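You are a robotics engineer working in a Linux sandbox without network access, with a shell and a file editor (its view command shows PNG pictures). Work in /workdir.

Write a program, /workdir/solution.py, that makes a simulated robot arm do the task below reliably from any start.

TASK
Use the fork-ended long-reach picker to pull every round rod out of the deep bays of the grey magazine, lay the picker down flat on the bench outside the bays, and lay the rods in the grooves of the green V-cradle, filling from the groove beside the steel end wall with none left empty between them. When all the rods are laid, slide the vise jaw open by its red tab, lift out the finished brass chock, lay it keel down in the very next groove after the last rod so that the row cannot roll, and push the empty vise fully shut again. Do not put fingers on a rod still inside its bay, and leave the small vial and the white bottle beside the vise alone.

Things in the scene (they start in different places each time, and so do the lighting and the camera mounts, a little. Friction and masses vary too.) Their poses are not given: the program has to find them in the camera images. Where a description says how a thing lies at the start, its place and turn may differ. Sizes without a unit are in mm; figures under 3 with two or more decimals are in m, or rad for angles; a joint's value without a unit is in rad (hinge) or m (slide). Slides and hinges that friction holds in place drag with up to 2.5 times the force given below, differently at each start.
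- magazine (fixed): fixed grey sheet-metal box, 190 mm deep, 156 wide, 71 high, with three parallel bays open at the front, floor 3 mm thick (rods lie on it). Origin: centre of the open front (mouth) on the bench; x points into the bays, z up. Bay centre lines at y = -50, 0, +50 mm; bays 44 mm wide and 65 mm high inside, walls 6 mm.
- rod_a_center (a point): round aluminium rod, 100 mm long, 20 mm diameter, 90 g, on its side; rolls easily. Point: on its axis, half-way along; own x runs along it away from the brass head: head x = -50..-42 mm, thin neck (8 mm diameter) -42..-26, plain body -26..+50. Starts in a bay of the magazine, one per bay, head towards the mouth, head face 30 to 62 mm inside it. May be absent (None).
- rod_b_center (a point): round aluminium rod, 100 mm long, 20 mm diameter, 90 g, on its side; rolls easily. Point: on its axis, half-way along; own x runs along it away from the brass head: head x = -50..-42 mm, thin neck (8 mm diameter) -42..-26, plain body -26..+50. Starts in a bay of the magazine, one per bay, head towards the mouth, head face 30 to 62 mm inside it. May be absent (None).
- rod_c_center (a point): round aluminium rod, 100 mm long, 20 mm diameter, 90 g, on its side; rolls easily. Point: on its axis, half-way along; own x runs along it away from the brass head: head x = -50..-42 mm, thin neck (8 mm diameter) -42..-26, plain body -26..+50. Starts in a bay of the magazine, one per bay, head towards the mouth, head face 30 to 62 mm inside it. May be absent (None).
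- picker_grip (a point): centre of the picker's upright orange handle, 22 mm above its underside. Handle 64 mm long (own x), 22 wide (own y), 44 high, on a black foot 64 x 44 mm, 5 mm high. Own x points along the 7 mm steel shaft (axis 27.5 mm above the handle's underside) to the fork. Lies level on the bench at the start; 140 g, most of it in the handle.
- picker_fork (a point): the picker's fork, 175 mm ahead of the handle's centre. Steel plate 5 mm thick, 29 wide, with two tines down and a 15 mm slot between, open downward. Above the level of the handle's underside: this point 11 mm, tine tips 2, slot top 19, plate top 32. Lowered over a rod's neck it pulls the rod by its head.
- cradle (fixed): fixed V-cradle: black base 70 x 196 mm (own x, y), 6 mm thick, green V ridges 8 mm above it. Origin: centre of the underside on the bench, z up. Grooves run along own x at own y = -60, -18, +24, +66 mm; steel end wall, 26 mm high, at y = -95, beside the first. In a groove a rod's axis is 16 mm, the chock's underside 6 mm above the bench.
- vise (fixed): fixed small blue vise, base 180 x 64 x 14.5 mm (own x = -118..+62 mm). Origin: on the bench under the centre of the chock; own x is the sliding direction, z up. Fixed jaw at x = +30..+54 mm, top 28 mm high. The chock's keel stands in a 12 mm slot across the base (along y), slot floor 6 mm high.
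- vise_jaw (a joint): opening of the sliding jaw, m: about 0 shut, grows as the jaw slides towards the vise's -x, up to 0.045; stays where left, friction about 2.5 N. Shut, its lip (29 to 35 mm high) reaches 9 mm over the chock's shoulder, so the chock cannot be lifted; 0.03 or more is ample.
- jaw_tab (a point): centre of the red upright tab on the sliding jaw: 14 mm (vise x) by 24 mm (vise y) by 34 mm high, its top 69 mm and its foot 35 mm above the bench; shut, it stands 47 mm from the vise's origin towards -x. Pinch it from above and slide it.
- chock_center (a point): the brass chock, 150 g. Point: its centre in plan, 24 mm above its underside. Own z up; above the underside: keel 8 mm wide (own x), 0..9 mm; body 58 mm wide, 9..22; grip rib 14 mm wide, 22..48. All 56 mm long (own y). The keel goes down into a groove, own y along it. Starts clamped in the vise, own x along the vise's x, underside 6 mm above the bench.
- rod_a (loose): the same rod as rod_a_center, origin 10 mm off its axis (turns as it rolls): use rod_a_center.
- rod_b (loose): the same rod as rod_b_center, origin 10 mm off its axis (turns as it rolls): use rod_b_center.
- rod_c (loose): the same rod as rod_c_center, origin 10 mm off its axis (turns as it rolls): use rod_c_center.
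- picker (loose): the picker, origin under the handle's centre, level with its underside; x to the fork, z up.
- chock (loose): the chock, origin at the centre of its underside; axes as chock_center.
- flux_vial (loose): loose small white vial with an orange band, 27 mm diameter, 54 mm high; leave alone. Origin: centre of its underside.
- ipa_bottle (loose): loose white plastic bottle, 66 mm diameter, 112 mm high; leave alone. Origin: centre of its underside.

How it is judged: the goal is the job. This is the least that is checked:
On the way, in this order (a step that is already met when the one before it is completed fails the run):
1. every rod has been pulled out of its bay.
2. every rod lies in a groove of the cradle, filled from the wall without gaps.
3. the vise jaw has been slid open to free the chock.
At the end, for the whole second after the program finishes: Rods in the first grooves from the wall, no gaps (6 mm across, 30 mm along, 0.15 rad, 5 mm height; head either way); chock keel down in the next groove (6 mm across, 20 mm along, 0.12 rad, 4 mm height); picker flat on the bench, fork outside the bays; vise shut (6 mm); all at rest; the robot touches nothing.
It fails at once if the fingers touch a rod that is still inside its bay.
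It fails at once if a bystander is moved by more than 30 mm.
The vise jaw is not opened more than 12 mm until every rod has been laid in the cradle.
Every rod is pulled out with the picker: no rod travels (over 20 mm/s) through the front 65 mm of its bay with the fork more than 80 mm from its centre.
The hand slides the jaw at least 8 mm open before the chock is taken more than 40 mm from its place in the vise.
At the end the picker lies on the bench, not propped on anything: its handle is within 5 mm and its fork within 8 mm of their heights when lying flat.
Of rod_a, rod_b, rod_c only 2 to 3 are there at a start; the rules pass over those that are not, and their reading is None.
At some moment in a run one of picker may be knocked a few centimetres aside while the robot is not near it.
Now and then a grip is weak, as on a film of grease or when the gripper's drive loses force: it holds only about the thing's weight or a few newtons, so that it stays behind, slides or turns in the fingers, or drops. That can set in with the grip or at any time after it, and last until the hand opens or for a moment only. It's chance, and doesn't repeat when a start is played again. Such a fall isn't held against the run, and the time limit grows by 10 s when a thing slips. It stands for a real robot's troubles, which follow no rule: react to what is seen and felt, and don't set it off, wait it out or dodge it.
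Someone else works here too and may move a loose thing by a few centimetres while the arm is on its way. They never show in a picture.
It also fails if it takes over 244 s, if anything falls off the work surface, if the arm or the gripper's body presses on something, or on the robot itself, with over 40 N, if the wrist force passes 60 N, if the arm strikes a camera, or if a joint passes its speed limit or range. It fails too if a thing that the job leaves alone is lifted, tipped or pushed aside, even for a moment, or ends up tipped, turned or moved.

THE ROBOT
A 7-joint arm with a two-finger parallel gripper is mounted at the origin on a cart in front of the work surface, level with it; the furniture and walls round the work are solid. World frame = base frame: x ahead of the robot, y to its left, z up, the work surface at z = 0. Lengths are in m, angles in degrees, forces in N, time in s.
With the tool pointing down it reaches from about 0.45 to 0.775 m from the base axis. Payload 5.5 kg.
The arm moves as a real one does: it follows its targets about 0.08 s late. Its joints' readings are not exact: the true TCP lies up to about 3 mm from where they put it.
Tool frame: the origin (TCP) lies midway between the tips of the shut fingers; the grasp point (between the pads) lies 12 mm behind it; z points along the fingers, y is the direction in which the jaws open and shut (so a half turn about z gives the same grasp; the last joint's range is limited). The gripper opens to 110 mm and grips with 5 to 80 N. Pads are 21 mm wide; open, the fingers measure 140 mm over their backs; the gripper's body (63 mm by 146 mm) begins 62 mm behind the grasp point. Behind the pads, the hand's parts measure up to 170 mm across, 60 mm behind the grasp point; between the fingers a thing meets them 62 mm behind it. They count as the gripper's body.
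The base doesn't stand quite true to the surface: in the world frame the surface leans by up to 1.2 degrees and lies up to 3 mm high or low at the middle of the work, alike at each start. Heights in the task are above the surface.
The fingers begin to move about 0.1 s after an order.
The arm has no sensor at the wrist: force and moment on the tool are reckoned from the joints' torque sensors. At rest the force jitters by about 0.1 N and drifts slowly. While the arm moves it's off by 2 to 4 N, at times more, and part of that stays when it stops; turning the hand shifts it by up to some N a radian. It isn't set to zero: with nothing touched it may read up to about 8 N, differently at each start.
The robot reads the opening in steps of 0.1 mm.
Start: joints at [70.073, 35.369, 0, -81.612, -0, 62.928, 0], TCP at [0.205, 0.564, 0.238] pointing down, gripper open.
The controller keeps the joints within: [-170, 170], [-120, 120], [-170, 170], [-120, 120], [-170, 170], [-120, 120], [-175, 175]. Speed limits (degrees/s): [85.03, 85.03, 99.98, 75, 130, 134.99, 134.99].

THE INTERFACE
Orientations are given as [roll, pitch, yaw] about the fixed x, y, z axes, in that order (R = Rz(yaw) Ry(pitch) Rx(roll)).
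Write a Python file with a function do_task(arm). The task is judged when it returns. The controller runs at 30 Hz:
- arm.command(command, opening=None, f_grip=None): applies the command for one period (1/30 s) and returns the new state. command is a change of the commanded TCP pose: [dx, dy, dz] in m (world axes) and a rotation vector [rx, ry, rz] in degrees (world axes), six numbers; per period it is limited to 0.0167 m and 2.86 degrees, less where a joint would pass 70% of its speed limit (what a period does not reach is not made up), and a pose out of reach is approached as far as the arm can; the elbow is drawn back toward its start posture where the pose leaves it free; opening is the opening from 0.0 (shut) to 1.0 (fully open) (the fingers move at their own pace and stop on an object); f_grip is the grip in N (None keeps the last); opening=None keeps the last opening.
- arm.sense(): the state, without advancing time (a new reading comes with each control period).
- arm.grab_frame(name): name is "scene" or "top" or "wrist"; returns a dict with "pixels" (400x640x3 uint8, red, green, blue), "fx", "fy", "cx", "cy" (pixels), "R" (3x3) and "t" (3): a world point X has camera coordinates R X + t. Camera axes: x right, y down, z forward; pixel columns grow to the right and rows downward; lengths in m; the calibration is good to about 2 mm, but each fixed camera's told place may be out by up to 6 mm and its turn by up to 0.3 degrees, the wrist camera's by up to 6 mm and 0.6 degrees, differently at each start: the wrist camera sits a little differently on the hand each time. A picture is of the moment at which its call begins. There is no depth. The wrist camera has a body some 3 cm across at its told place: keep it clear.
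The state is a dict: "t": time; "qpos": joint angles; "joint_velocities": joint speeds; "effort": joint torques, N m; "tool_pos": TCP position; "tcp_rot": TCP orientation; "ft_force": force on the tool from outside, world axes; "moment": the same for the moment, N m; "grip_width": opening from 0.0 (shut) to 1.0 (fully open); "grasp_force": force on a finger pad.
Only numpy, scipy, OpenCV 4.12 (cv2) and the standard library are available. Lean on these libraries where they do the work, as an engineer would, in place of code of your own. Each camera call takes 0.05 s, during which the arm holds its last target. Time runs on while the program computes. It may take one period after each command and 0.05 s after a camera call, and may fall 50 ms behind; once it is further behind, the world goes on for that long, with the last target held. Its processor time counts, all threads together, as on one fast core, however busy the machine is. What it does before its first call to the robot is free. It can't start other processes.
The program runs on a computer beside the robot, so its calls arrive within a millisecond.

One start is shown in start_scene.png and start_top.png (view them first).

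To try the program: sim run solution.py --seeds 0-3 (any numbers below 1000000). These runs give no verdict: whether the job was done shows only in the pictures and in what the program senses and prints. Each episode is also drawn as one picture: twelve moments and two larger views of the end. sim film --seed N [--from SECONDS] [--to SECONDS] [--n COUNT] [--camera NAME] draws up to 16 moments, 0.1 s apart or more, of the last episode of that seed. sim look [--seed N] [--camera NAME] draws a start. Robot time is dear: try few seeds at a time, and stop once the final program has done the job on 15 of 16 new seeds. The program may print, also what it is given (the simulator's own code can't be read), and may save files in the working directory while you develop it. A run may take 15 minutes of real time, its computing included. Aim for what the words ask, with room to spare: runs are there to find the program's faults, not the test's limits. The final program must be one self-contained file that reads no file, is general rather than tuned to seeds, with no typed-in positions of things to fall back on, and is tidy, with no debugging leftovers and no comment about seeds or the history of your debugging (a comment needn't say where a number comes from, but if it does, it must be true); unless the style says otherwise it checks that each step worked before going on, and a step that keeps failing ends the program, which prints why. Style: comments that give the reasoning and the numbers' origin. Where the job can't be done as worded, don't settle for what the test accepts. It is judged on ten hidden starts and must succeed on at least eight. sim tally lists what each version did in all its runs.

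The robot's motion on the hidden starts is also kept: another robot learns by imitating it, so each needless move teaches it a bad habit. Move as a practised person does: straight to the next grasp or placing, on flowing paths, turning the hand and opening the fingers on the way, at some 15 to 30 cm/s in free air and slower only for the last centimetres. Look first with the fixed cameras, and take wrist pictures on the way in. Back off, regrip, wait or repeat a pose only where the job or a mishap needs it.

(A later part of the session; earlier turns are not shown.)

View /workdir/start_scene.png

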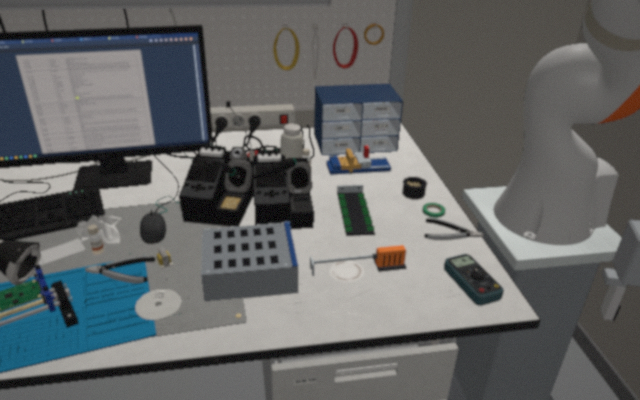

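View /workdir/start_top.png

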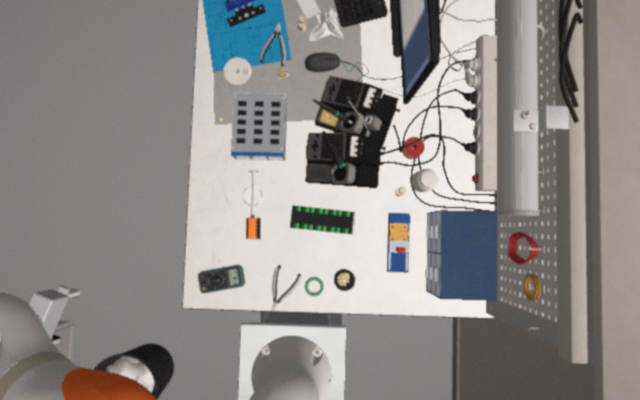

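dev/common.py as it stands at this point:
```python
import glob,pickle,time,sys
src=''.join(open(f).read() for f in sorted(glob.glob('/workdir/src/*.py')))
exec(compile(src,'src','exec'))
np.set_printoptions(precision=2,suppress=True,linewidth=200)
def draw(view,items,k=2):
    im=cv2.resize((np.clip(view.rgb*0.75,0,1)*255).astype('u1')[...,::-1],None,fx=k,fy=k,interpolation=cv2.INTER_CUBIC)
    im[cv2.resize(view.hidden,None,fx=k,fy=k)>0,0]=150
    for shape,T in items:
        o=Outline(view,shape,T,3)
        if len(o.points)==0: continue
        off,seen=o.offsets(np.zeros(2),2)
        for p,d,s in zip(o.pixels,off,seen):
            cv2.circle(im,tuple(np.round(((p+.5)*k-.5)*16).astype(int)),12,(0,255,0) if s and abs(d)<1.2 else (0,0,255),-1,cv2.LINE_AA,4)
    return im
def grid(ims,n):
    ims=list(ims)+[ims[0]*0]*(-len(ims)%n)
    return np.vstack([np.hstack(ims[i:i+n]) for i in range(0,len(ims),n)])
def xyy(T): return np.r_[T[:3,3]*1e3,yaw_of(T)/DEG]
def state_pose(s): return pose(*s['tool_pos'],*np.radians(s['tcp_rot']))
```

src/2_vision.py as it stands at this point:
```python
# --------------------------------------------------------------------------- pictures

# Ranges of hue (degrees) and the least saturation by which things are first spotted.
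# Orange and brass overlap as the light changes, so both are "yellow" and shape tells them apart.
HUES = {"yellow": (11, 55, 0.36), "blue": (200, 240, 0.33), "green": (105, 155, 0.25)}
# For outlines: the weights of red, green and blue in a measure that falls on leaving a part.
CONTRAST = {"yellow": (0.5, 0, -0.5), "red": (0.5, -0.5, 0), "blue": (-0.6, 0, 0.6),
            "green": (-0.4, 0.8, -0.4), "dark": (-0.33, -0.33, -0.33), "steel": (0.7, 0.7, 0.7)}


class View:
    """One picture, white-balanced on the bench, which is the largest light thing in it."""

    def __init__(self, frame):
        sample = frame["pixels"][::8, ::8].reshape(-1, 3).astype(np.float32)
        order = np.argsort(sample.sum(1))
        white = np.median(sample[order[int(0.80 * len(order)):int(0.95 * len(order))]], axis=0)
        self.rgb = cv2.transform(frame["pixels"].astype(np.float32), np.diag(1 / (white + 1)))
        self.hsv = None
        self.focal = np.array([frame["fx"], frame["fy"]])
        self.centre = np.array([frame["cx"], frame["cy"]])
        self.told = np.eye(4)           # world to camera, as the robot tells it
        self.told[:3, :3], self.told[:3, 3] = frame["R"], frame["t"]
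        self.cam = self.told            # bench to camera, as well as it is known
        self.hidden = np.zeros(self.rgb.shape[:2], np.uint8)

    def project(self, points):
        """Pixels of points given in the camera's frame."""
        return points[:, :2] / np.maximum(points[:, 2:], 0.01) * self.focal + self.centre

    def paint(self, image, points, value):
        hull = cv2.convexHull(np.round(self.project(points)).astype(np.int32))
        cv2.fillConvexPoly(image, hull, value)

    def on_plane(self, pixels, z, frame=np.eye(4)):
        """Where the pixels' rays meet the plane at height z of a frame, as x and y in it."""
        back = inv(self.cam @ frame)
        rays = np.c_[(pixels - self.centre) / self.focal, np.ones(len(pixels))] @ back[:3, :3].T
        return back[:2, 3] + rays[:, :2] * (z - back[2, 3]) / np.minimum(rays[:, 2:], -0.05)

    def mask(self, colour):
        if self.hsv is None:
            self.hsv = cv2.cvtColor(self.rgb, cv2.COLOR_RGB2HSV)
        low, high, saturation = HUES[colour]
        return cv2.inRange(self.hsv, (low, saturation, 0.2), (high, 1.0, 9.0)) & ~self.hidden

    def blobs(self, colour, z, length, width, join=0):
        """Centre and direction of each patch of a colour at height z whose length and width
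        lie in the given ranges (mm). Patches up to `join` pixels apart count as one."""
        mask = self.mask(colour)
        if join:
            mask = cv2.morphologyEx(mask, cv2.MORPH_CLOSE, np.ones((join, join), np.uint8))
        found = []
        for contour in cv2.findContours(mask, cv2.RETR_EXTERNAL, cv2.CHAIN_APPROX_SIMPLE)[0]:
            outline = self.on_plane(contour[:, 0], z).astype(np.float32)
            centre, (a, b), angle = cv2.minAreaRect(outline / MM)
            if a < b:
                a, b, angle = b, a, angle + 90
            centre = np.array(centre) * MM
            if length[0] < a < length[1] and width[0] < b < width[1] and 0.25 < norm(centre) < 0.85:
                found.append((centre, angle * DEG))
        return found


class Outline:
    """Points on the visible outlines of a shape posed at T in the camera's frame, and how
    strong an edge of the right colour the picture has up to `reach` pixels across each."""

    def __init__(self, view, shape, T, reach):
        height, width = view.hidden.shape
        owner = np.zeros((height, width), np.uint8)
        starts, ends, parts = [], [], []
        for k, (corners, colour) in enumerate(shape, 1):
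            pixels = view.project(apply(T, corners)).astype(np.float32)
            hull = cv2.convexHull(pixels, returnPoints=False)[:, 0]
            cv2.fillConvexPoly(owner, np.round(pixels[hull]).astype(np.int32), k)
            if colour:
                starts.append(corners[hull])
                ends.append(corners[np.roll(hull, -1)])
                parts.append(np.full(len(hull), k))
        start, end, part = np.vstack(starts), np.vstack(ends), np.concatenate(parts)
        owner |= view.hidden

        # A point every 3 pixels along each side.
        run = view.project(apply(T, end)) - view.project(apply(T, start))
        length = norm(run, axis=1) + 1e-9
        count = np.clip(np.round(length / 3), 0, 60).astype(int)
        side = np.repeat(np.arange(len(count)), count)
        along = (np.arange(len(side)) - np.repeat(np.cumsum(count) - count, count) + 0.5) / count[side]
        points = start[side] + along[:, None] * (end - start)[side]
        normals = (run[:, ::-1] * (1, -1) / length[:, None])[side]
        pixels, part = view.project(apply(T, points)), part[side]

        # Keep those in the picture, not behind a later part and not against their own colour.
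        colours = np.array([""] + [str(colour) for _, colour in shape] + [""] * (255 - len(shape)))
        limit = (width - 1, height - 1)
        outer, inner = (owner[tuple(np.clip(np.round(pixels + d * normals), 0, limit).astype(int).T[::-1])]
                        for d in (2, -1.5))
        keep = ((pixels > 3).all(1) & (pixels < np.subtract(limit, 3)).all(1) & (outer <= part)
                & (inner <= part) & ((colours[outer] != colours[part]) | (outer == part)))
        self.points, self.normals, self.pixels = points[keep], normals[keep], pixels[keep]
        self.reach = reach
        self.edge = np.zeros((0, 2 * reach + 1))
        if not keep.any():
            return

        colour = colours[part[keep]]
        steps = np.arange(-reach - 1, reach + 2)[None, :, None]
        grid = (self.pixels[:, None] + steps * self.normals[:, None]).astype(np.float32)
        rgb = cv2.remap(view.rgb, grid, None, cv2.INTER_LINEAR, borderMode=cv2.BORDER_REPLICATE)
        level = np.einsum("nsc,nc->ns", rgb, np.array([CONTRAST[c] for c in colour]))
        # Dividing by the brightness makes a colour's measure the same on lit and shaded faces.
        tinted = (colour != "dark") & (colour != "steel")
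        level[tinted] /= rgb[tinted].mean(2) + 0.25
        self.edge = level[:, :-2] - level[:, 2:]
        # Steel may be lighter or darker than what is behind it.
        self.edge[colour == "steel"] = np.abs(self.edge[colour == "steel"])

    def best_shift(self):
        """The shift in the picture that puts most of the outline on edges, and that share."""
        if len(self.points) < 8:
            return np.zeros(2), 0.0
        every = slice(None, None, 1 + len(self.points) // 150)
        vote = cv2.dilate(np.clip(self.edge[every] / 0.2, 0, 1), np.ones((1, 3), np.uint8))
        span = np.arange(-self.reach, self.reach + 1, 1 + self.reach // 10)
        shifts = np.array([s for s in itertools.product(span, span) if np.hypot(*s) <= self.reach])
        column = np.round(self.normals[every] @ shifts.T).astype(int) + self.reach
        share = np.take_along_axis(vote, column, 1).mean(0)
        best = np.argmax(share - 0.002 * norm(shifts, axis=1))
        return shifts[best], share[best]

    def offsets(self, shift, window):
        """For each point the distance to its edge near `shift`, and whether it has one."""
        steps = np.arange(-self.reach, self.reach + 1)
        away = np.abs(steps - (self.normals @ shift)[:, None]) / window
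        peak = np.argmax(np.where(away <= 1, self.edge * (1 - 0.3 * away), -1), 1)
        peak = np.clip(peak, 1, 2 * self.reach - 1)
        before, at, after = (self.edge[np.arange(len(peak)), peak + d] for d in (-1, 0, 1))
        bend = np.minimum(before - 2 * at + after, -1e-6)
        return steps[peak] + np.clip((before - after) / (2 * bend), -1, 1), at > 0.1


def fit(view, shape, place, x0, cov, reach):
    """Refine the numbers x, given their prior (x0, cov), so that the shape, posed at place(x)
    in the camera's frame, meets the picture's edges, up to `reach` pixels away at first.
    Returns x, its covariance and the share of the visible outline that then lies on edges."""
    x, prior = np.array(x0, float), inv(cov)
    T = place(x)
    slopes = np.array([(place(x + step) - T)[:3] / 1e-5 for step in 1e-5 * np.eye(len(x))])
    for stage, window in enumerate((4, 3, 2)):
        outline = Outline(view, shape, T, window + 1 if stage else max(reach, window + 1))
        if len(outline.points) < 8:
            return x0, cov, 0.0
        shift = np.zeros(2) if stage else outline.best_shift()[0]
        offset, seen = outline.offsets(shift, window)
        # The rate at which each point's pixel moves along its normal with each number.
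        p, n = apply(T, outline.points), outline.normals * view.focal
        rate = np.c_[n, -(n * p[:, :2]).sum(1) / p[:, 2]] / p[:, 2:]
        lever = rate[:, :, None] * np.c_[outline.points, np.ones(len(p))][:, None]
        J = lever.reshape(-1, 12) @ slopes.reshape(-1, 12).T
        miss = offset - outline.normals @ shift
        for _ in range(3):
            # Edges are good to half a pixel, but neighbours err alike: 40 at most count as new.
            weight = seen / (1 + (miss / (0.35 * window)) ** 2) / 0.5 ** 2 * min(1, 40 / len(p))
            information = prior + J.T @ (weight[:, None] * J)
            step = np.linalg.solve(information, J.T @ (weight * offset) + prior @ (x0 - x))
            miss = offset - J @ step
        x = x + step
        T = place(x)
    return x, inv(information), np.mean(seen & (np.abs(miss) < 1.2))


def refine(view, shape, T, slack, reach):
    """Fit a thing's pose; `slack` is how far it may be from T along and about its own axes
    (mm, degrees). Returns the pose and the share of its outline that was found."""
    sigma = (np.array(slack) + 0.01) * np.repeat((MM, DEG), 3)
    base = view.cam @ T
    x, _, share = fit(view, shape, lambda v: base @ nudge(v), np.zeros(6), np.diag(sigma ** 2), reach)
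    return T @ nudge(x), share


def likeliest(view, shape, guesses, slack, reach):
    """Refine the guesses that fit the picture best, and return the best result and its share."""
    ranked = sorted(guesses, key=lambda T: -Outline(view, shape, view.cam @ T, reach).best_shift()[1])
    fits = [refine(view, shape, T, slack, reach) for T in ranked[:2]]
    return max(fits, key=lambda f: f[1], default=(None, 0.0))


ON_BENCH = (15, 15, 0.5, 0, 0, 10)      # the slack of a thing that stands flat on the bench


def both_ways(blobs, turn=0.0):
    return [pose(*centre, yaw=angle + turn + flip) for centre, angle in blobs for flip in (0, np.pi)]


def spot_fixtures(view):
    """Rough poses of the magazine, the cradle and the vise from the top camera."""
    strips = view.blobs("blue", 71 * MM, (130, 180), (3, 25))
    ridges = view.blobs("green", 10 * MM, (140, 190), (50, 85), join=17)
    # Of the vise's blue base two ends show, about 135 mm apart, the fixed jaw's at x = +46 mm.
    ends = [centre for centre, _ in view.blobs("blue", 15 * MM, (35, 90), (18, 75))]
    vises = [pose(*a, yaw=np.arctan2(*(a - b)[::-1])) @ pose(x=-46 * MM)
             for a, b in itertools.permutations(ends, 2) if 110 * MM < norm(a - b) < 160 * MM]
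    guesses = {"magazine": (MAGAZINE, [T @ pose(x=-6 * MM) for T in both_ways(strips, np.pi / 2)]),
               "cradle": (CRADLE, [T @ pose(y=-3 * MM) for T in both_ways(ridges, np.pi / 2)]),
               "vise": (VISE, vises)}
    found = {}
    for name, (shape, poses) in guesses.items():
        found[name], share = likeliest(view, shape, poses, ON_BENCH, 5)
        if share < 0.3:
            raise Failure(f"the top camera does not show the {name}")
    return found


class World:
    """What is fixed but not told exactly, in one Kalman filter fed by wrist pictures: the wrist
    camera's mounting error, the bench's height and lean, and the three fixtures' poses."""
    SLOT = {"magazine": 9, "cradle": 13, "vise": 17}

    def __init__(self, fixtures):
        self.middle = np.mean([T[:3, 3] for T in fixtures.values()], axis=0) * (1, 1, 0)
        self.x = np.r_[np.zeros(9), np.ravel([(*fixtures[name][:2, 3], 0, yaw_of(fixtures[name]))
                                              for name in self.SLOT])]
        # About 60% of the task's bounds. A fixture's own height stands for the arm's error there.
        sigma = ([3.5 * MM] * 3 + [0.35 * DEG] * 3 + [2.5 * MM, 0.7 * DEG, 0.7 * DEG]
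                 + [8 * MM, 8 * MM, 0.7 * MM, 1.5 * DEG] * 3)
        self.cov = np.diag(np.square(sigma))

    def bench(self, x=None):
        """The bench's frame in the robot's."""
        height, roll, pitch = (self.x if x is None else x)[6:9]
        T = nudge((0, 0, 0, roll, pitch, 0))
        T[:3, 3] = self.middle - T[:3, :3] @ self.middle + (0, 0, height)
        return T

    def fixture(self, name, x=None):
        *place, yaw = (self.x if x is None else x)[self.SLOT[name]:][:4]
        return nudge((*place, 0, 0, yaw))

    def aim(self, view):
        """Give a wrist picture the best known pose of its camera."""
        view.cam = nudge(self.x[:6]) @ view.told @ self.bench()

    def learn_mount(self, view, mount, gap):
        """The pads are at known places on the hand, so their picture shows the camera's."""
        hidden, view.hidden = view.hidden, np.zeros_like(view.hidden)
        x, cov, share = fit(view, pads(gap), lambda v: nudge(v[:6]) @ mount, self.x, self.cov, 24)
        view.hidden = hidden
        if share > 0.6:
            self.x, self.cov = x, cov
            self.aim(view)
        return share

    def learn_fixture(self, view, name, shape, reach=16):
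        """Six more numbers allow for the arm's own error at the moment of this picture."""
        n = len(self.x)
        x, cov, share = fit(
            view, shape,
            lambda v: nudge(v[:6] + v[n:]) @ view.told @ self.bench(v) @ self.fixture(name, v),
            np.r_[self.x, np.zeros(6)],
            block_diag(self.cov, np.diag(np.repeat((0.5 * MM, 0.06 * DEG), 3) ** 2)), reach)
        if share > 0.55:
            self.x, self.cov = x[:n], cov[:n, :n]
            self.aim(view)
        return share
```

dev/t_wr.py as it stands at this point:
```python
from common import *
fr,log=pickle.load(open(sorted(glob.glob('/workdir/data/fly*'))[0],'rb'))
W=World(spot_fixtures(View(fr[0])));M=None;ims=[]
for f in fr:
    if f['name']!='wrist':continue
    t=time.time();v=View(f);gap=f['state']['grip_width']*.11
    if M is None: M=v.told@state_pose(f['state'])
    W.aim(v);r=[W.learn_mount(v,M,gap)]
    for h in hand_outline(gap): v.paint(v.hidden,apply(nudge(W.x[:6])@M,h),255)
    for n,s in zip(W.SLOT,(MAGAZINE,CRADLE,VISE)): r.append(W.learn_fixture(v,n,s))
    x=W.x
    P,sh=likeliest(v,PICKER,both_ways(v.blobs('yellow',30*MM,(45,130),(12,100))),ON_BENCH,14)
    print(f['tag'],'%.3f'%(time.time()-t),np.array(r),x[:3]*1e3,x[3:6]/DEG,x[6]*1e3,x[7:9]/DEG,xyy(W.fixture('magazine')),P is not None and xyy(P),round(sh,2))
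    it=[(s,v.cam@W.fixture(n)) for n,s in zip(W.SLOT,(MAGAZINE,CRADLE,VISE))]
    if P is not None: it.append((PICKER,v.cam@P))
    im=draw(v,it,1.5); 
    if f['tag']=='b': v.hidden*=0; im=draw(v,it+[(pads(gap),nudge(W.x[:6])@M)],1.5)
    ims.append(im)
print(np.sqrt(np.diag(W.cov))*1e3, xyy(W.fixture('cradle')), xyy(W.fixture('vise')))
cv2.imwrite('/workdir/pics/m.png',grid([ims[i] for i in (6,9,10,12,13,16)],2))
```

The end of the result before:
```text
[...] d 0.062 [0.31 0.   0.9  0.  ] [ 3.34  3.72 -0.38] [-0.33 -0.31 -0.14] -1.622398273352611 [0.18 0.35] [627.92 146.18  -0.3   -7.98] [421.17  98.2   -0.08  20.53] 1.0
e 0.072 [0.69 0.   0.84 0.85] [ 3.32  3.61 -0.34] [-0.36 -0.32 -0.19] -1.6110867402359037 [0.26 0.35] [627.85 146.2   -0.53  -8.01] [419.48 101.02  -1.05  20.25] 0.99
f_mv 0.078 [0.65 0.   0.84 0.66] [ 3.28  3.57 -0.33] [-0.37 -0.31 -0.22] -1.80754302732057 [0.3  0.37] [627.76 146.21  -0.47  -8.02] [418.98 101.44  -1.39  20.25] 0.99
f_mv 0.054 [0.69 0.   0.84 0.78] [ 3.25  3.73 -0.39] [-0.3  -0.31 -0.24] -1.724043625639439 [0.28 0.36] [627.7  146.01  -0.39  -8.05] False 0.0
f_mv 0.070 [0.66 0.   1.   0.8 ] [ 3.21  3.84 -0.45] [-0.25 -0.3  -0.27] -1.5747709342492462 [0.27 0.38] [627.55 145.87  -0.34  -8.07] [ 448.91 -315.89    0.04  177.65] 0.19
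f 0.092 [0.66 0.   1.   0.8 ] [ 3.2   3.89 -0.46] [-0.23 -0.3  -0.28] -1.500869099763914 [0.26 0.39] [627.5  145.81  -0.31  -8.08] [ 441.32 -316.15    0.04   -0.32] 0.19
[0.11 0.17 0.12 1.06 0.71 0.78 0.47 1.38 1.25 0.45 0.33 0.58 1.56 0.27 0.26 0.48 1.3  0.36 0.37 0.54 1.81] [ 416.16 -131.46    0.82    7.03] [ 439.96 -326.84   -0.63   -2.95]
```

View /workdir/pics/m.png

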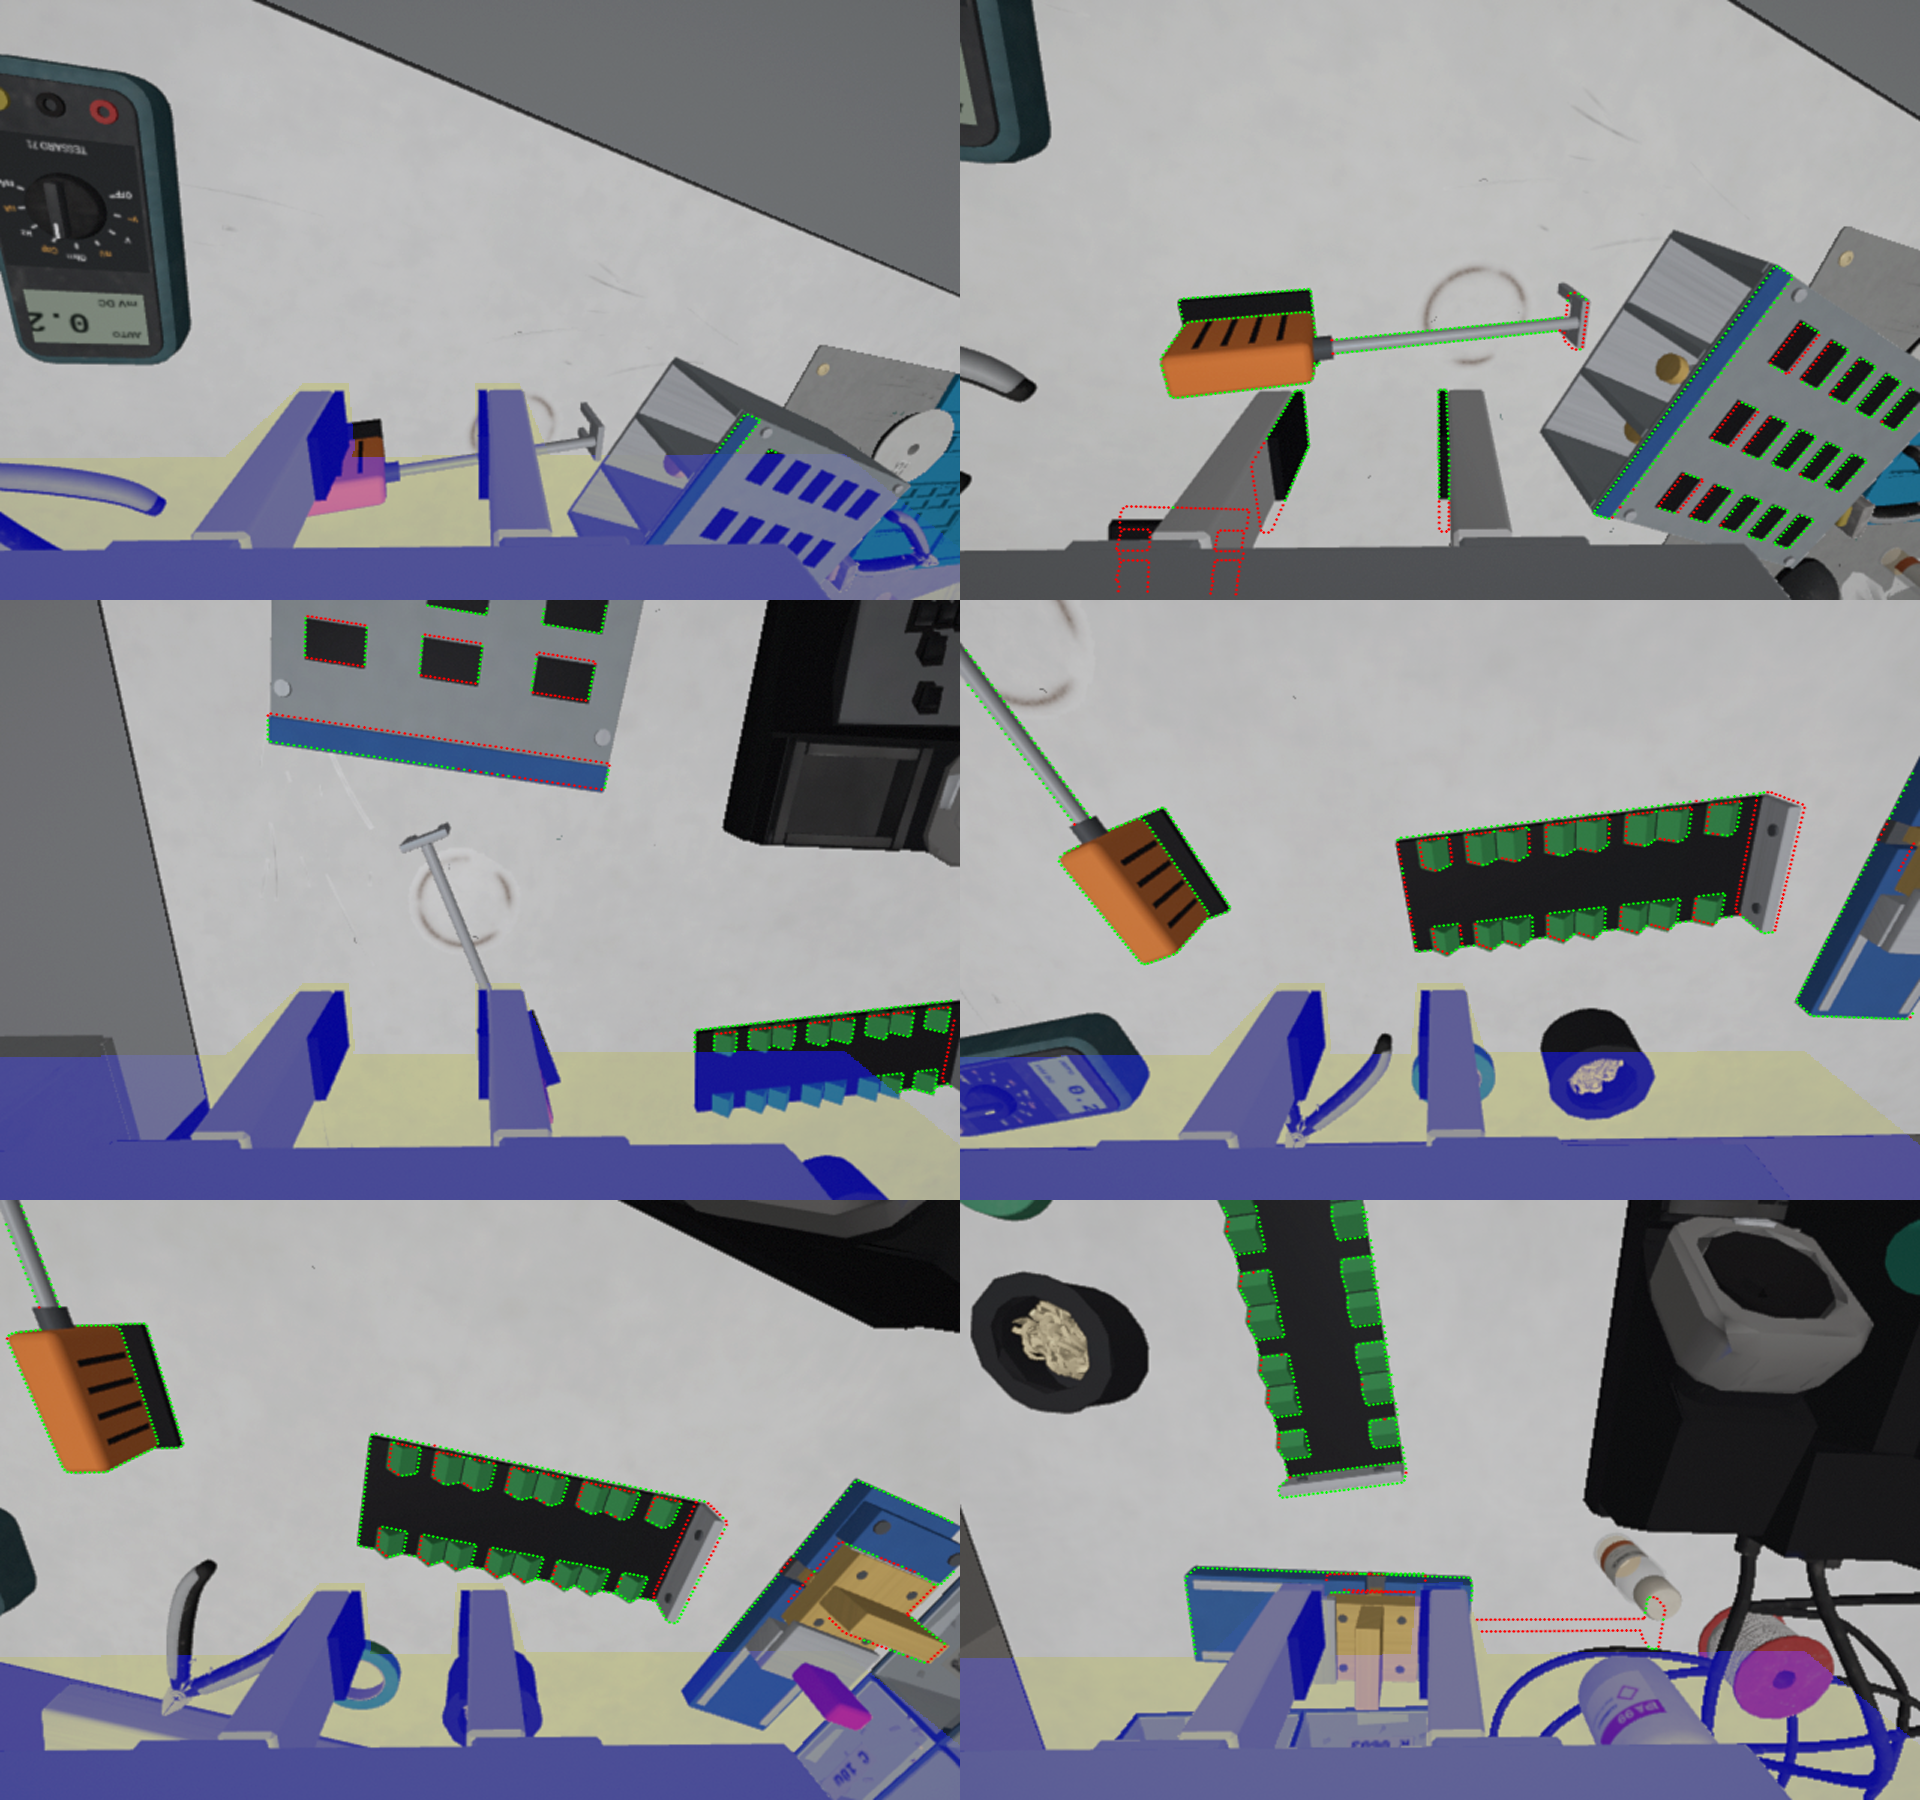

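```bash
cd /workdir; cat > dev/bundle.py <<'E'
import common,sys
from common import *
from scipy.optimize import least_squares
s=common.src
s=s[s.index('class Outline'):s.index('def fit(')]
s=s.replace('starts, ends, parts = [], [], []','starts, ends, parts = [], [], []; ia=[];ib=[];o=0').replace('''                parts.append(np.full(len(hull), k))''','''                parts.append(np.full(len(hull), k)); ia.append(o+hull); ib.append(o+np.roll(hull,-1))
            o+=len(corners)''').replace('        self.reach = reach','        self.reach = reach; self.meta=(np.concatenate(ia)[side][keep],np.concatenate(ib)[side][keep],along[keep])')
exec(s)
def fk(q):
    T=np.eye(4)
    for a,d,ax in zip(q,(.36,0,0,.42,0,.4,0),('z','y','z','-y','z','y','z')):
        v=np.zeros(6);v[2]=d;v[5 if ax=='z' else 4]=-a if ax=='-y' else a;T=T@nudge(v)
    return T@nudge((0,0,.2835,0,0,0))
G=dict(f=(0,.02),asp=(0,.005),cx=(0,5),cy=(0,5),k1=(0,.03),tip=(0,2),plen=(29,3),pw=(10.5,.5),pth=(2.5,1),pgap=(0,.5),v0=(45,1),vp=(27,.3),vz=(71.3,.3),vl=(8,.3),vw=(13,.3),s0=(0,.3),s1=(12,1),sz0=(70.5,1),sz1=(72,1),sw=(78.5,1),r0=(19,1),r1=(34,1),rd=(12.5,1),rw=(8,1),wy=(-92,1),hr=(3,1),hz=(44,.5),hw=(11,.3),jy=(30,3))
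def shapes(g,gap):
    h=gap/MM/2+g['pgap']
    return dict(pads=[(box((-g['pw'],g['pw']),(s*h,s*(h+g['pth'])),(-g['plen'],g['tip'])),'dark') for s in(-1,1)],
     magazine=[(box((x-g['vl'],x+g['vl']),(y-g['vw'],y+g['vw']),(g['vz'],g['vz'])),'dark') for x in g['v0']+g['vp']*np.arange(5) for y in BAYS/MM]+[(box((g['s0'],g['s1']),(-g['sw'],g['sw']),(g['sz0'],g['sz1'])),'blue')],
     cradle=[CRADLE[0]]+[(np.array([(x,y+dy,z) for x in row for dy,z in((-g['rw'],6),(0,14),(g['rw'],6))])*MM,'green') for row in((-g['r1'],-g['r0']),(g['r0'],g['r1'])) for gg in GROOVES/MM for y in(gg-g['rd'],gg+g['rd'])]+[(box((-35,35),(-98,g['wy']),(0,26)),'steel')],
     vise=VISE, picker=PICKER[:3]+[(box((-32,32),(-g['hw'],g['hw']),(2,g['hz']),radius=g['hr']),'yellow'),PICKER[4]])
names=['magazine','cradle','vise','picker']
def hand_outline2(gap): return hand_outline(gap)[:2]+[box((-32,32),(-85,85),(-100,-80))]
runs=[]
for fn in sorted(glob.glob('/workdir/data/fly*')):
    fr,log=pickle.load(open(fn,'rb'));tv=View(fr[0]);W=World(spot_fixtures(tv));vs=[];P=None
    for f in fr:
        if f['name']!='wrist':continue
        v=View(f);v.gap=f['state']['grip_width']*.11;v.q=np.radians(f['state']['qpos']);v.tag=f['tag'];v.hand=state_pose(f['state'])
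        if not vs: M=v.told@v.hand
        W.aim(v);W.learn_mount(v,M,v.gap)
        for h in hand_outline2(v.gap): v.paint(v.hidden,apply(nudge(W.x[:6])@M,h),255)
        for n,s in zip(W.SLOT,(MAGAZINE,CRADLE,VISE)): W.learn_fixture(v,n,s)
        p,sh=likeliest(v,PICKER,both_ways(v.blobs('yellow',30*MM,(45,130),(12,100))),ON_BENCH,14)
        if sh>.9 and P is None:P=p
        vs.append(v)
    x0=np.r_[W.x[:9],np.ravel([(*W.fixture(n)[:2,3],yaw_of(W.fixture(n))) for n in W.SLOT]),P[:2,3],yaw_of(P),np.zeros(7)]
    runs.append((W,vs,x0))
print((inv(fk(vs[5].q))@vs[5].hand).round(4))
FIX=sys.argv[1:]
sg=np.array([1e-6 if k in FIX else v[1] for k,v in G.items()]);g0=np.array([v[0] for v in G.values()],float)
sr=np.r_[[4e-3]*3,[.4*DEG]*3,3e-3,.02,.02,[.01,.01,.05]*4,[(1e-6 if 'q' in FIX else .15*DEG)]*7]
mu=np.concatenate([g0]+[np.r_[np.zeros(9),r[2][9:21],np.zeros(7)] for r in runs]);sig=np.concatenate([sg]+[sr]*len(runs))
X=np.concatenate([g0]+[r[2] for r in runs])
def Tof(x,W,v,n):
    if n=='pads': return nudge(x[:6])@M
    i=9+3*names.index(n)
    return nudge(x[:6])@M@inv(v.hand@inv(fk(v.q))@fk(v.q+x[21:])) @W.bench(x)@nudge((x[i],x[i+1],0,0,0,x[i+2]))
def proj(g,v,p):
    u=p[:,:2]/np.maximum(p[:,2:],.01);u=u*(1+g['k1']*(u**2).sum(1,keepdims=True))
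    return u*v.focal*(1+g['f'])*(1,1+g['asp'])+v.centre+(g['cx'],g['cy'])
for win in (5,3,2,2):
    g=dict(zip(G,X));obs=[]
    for r,(W,vs,_) in enumerate(runs):
      x=X[len(G)+28*r:][:28]
      for v in vs:
        v.project=lambda p,v=v:proj(g,v,p);S=shapes(g,v.gap)
        for n in S:
            hid=v.hidden
            if n=='pads':
                v.hidden=hid*0
                if v.gap<.01: v.hidden=hid;continue
            T=Tof(x,W,v,n)
            o=Outline(v,S[n],T,win+1);v.hidden=hid
            if len(o.points)<20 or T[2,3]<.05: continue
            off,seen=o.offsets(np.zeros(2),win)
            if seen.mean()<.6: continue
            obs.append((r,v,n,[m[seen] for m in o.meta],(o.pixels+off[:,None]*o.normals)[seen],o.normals[seen]))
    def res(z,split=False):
        X=mu+z*sig;g=dict(zip(G,X));out=[];S0={k:np.vstack([c for c,_ in s]) for k,s in shapes(g,0).items()}
        for r,v,n,(a,b,t),px,nn in obs:
            C=S0[n].copy()
            if n=='pads': C[:8,1]-=v.gap/2;C[8:,1]+=v.gap/2
            p=apply(Tof(X[len(G)+28*r:][:28],runs[r][0],v,n),C[a]+t[:,None]*(C[b]-C[a]))
            e=((proj(g,v,p)-px)*nn).sum(1)
            out.append(e if split else e/np.sqrt(1+(e/.7)**2)/.3*np.sqrt(min(1,40/len(e))))
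        return out if split else np.concatenate(out+[z])
    sol=least_squares(res,(X-mu)/sig,max_nfev=6,diff_step=None);X=mu+sol.x*sig
sd=np.sqrt(np.diag(inv(sol.jac.T@sol.jac)))*sig
print('cost',sol.cost);print({k:'%.3f+-%.3f'%(a,b) for k,a,b in zip(G,X,sd)})
for r in range(len(runs)):
    x=X[len(G)+28*r:][:28];print(x[:3]*1e3,x[3:6]/DEG,x[6]*1e3,x[7:9]/DEG,x[9:21].reshape(4,3)[:,:2].ravel()*1e3,x[21:]/DEG)
print([(o[1].tag,o[2][:3],round(float(np.median(np.abs(e))),2)) for o,e in zip(obs,res(sol.x,True))])
E
export OMP_NUM_THREADS=1 OPENBLAS_NUM_THREADS=1; (python3 dev/bundle.py > /tmp/a &  python3 dev/bundle.py f asp cx cy k1 >/tmp/b & python3 dev/bundle.py q > /tmp/c; wait); cat /tmp/a /tmp/b /tmp/c
```

```text
[[ 1. -0. -0. -0.]
 [ 0.  1.  0.  0.]
 [ 0. -0.  1.  0.]
 [ 0.  0.  0.  1.]]
cost 653.3168311039977
{'f': '0.002+-0.002', 'asp': '-0.003+-0.001', 'cx': '-0.690+-0.148', 'cy': '1.391+-0.441', 'k1': '-0.003+-0.000', 'tip': '-1.236+-0.435', 'plen': '27.730+-0.458', 'pw': '10.373+-0.021', 'pth': '2.782+-0.015', 'pgap': '-0.148+-0.017', 'v0': '45.196+-0.293', 'vp': '27.997+-0.057', 'vz': '70.995+-0.131', 'vl': '8.442+-0.044', 'vw': '12.986+-0.038', 's0': '0.040+-0.276', 's1': '11.374+-0.291', 'sz0': '70.913+-0.122', 'sz1': '72.507+-0.125', 'sw': '77.728+-0.106', 'r0': '18.843+-0.038', 'r1': '34.584+-0.052', 'rd': '12.746+-0.044', 'rw': '8.462+-0.046', 'wy': '-93.481+-0.130', 'hr': '3.576+-0.131', 'hz': '43.236+-0.118', 'hw': '11.311+-0.061', 'jy': '30.000+-3.000'}
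[3.66 3.01 0.71] [-0.18 -0.34 -0.3 ] 1.0936386059089342 [0.51 0.42] [ 629.73  148.01  419.69 -130.52  443.29 -326.55  424.6   100.45] [-0.01 -0.17  0.03  0.14  0.22 -0.08  0.1 ]
[('start', 'pad', 0.14), ('a_mv', 'pad', 0.07), ('a_mv', 'pad', 0.06), ('a_mv', 'pad', 0.06), ('a_mv', 'mag', 0.06), ('a_mv', 'pad', 0.06), ('a_mv', 'mag', 0.09), ('a_mv', 'pic', 0.25), ('a', 'pad', 0.05), ('a', 'mag', 0.06), ('a', 'pic', 0.21), ('b_mv', 'pad', 0.06), ('b_mv', 'mag', 0.08), ('b_mv', 'pic', 0.22), ('b_mv', 'pad', 0.06), ('b_mv', 'mag', 0.05), ('b_mv', 'pic', 0.26), ('b_mv', 'pad', 0.05), ('b_mv', 'mag', 0.06), ('b_mv', 'pic', 0.31), ('b', 'pad', 0.05), ('b', 'mag', 0.06), ('b', 'pic', 0.28), ('c', 'pad', 0.04), ('c', 'mag', 0.13), ('c', 'cra', 0.3), ('c', 'pic', 0.28), ('d', 'cra', 0.19), ('d', 'pic', 0.23), ('e', 'pad', 0.09), ('e', 'cra', 0.18), ('e', 'vis', 0.09), ('e', 'pic', 0.12), ('f_mv', 'pad', 0.09), ('f_mv', 'cra', 0.17), ('f_mv', 'vis', 0.26), ('f_mv', 'pic', 0.1), ('f_mv', 'pad', 0.09), ('f_mv', 'cra', 0.2), ('f_mv', 'vis', 0.18), ('f_mv', 'pad', 0.08), ('f_mv', 'cra', 0.15), ('f_mv', 'vis', 0.16), ('f', 'pad', 0.09), ('f', 'cra', 0.14), ('f', 'vis', 0.17)]
[[ 1. -0. -0. -0.]
 [ 0.  1.  0.  0.]
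 [ 0. -0.  1.  0.]
 [ 0.  0.  0.  1.]]
cost 680.3438332233437
{'f': '-0.000+-0.000', 'asp': '-0.000+-0.000', 'cx': '-0.000+-0.000', 'cy': '0.000+-0.000', 'k1': '-0.000+-0.000', 'tip': '-1.789+-0.301', 'plen': '28.069+-0.294', 'pw': '10.369+-0.020', 'pth': '2.802+-0.014', 'pgap': '-0.119+-0.016', 'v0': '45.173+-0.292', 'vp': '27.926+-0.048', 'vz': '70.910+-0.126', 'vl': '8.429+-0.043', 'vw': '12.977+-0.038', 's0': '0.042+-0.276', 's1': '11.361+-0.291', 'sz0': '70.839+-0.117', 'sz1': '72.431+-0.119', 'sw': '77.739+-0.104', 'r0': '18.853+-0.038', 'r1': '34.626+-0.052', 'rd': '12.761+-0.043', 'rw': '8.477+-0.046', 'wy': '-93.553+-0.129', 'hr': '3.903+-0.124', 'hz': '43.133+-0.115', 'hw': '11.372+-0.059', 'jy': '30.000+-3.000'}
[3.47 3.23 1.2 ] [-0.27 -0.4  -0.29] 0.8745817377189625 [0.59 0.59] [ 628.65  148.75  419.17 -130.05  443.13 -326.1   423.67  100.88] [-0.02 -0.05  0.11  0.18  0.19 -0.05  0.11]
[('start', 'pad', 0.09), ('a_mv', 'pad', 0.08), ('a_mv', 'pad', 0.07), ('a_mv', 'pad', 0.06), ('a_mv', 'mag', 0.07), ('a_mv', 'pad', 0.06), ('a_mv', 'mag', 0.1), ('a_mv', 'pic', 0.24), ('a', 'pad', 0.05), ('a', 'mag', 0.05), ('a', 'pic', 0.19), ('b_mv', 'pad', 0.05), ('b_mv', 'mag', 0.09), ('b_mv', 'pic', 0.2), ('b_mv', 'pad', 0.05), ('b_mv', 'mag', 0.05), ('b_mv', 'pic', 0.24), ('b_mv', 'pad', 0.05), ('b_mv', 'mag', 0.06), ('b_mv', 'pic', 0.28), ('b', 'pad', 0.04), ('b', 'mag', 0.07), ('b', 'pic', 0.26), ('c', 'pad', 0.04), ('c', 'mag', 0.11), ('c', 'cra', 0.34), ('c', 'pic', 0.27), ('d', 'cra', 0.2), ('d', 'pic', 0.2), ('e', 'pad', 0.08), ('e', 'cra', 0.26), ('e', 'vis', 0.12), ('e', 'pic', 0.12), ('f_mv', 'pad', 0.08), ('f_mv', 'cra', 0.22), ('f_mv', 'vis', 0.31), ('f_mv', 'pic', 0.21), ('f_mv', 'pad', 0.09), ('f_mv', 'cra', 0.22), ('f_mv', 'vis', 0.13), ('f_mv', 'pad', 0.08), ('f_mv', 'cra', 0.14), ('f_mv', 'vis', 0.15), ('f', 'pad', 0.09), ('f', 'cra', 0.14), ('f', 'vis', 0.16)]
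[[ 1. -0. -0. -0.]
 [ 0.  1.  0.  0.]
 [ 0. -0.  1.  0.]
 [ 0.  0.  0.  1.]]
cost 851.5422938016371
{'f': '0.010+-0.002', 'asp': '0.002+-0.001', 'cx': '-0.336+-0.140', 'cy': '0.501+-0.437', 'k1': '0.005+-0.000', 'tip': '-3.426+-0.420', 'plen': '29.743+-0.443', 'pw': '10.303+-0.021', 'pth': '2.798+-0.015', 'pgap': '-0.123+-0.018', 'v0': '44.702+-0.296', 'vp': '27.382+-0.056', 'vz': '70.283+-0.138', 'vl': '8.230+-0.040', 'vw': '12.913+-0.040', 's0': '0.078+-0.277', 's1': '11.407+-0.297', 'sz0': '70.207+-0.129', 'sz1': '71.690+-0.133', 'sw': '77.703+-0.111', 'r0': '18.821+-0.040', 'r1': '34.629+-0.051', 'rd': '12.631+-0.048', 'rw': '8.352+-0.051', 'wy': '-93.238+-0.129', 'hr': '4.401+-0.132', 'hz': '43.553+-0.125', 'hw': '11.333+-0.062', 'jy': '30.000+-3.000'}
[2.87 2.34 3.9 ] [-0.22 -0.14 -0.49] 0.10788831227735828 [0.76 0.96] [ 625.57  145.97  415.66 -131.3   439.21 -327.    421.14   98.65] [ 0. -0.  0.  0.  0. -0.  0.]
[('start', 'pad', 0.2), ('a_mv', 'pad', 0.07), ('a_mv', 'pad', 0.08), ('a_mv', 'pad', 0.08), ('a_mv', 'mag', 0.09), ('a_mv', 'pad', 0.08), ('a_mv', 'mag', 0.06), ('a_mv', 'pic', 0.28), ('a', 'pad', 0.08), ('a', 'mag', 0.1), ('a', 'pic', 0.29), ('b_mv', 'pad', 0.07), ('b_mv', 'mag', 0.09), ('b_mv', 'pic', 0.22), ('b_mv', 'pad', 0.07), ('b_mv', 'mag', 0.12), ('b_mv', 'pic', 0.27), ('b_mv', 'pad', 0.07), ('b_mv', 'mag', 0.18), ('b_mv', 'pic', 0.3), ('b', 'pad', 0.07), ('b', 'mag', 0.17), ('b', 'pic', 0.3), ('c', 'pad', 0.07), ('c', 'mag', 0.32), ('c', 'cra', 0.48), ('c', 'pic', 0.23), ('d', 'cra', 0.79), ('d', 'pic', 0.22), ('e', 'pad', 0.09), ('e', 'cra', 0.31), ('e', 'vis', 0.19), ('e', 'pic', 0.25), ('f_mv', 'pad', 0.08), ('f_mv', 'cra', 0.31), ('f_mv', 'vis', 0.97), ('f_mv', 'pic', 0.2), ('f_mv', 'pad', 0.11), ('f_mv', 'cra', 0.27), ('f_mv', 'vis', 0.22), ('f_mv', 'pad', 0.09), ('f_mv', 'cra', 0.12), ('f_mv', 'vis', 0.27), ('f', 'pad', 0.08), ('f', 'cra', 0.13), ('f', 'vis', 0.28)]
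```

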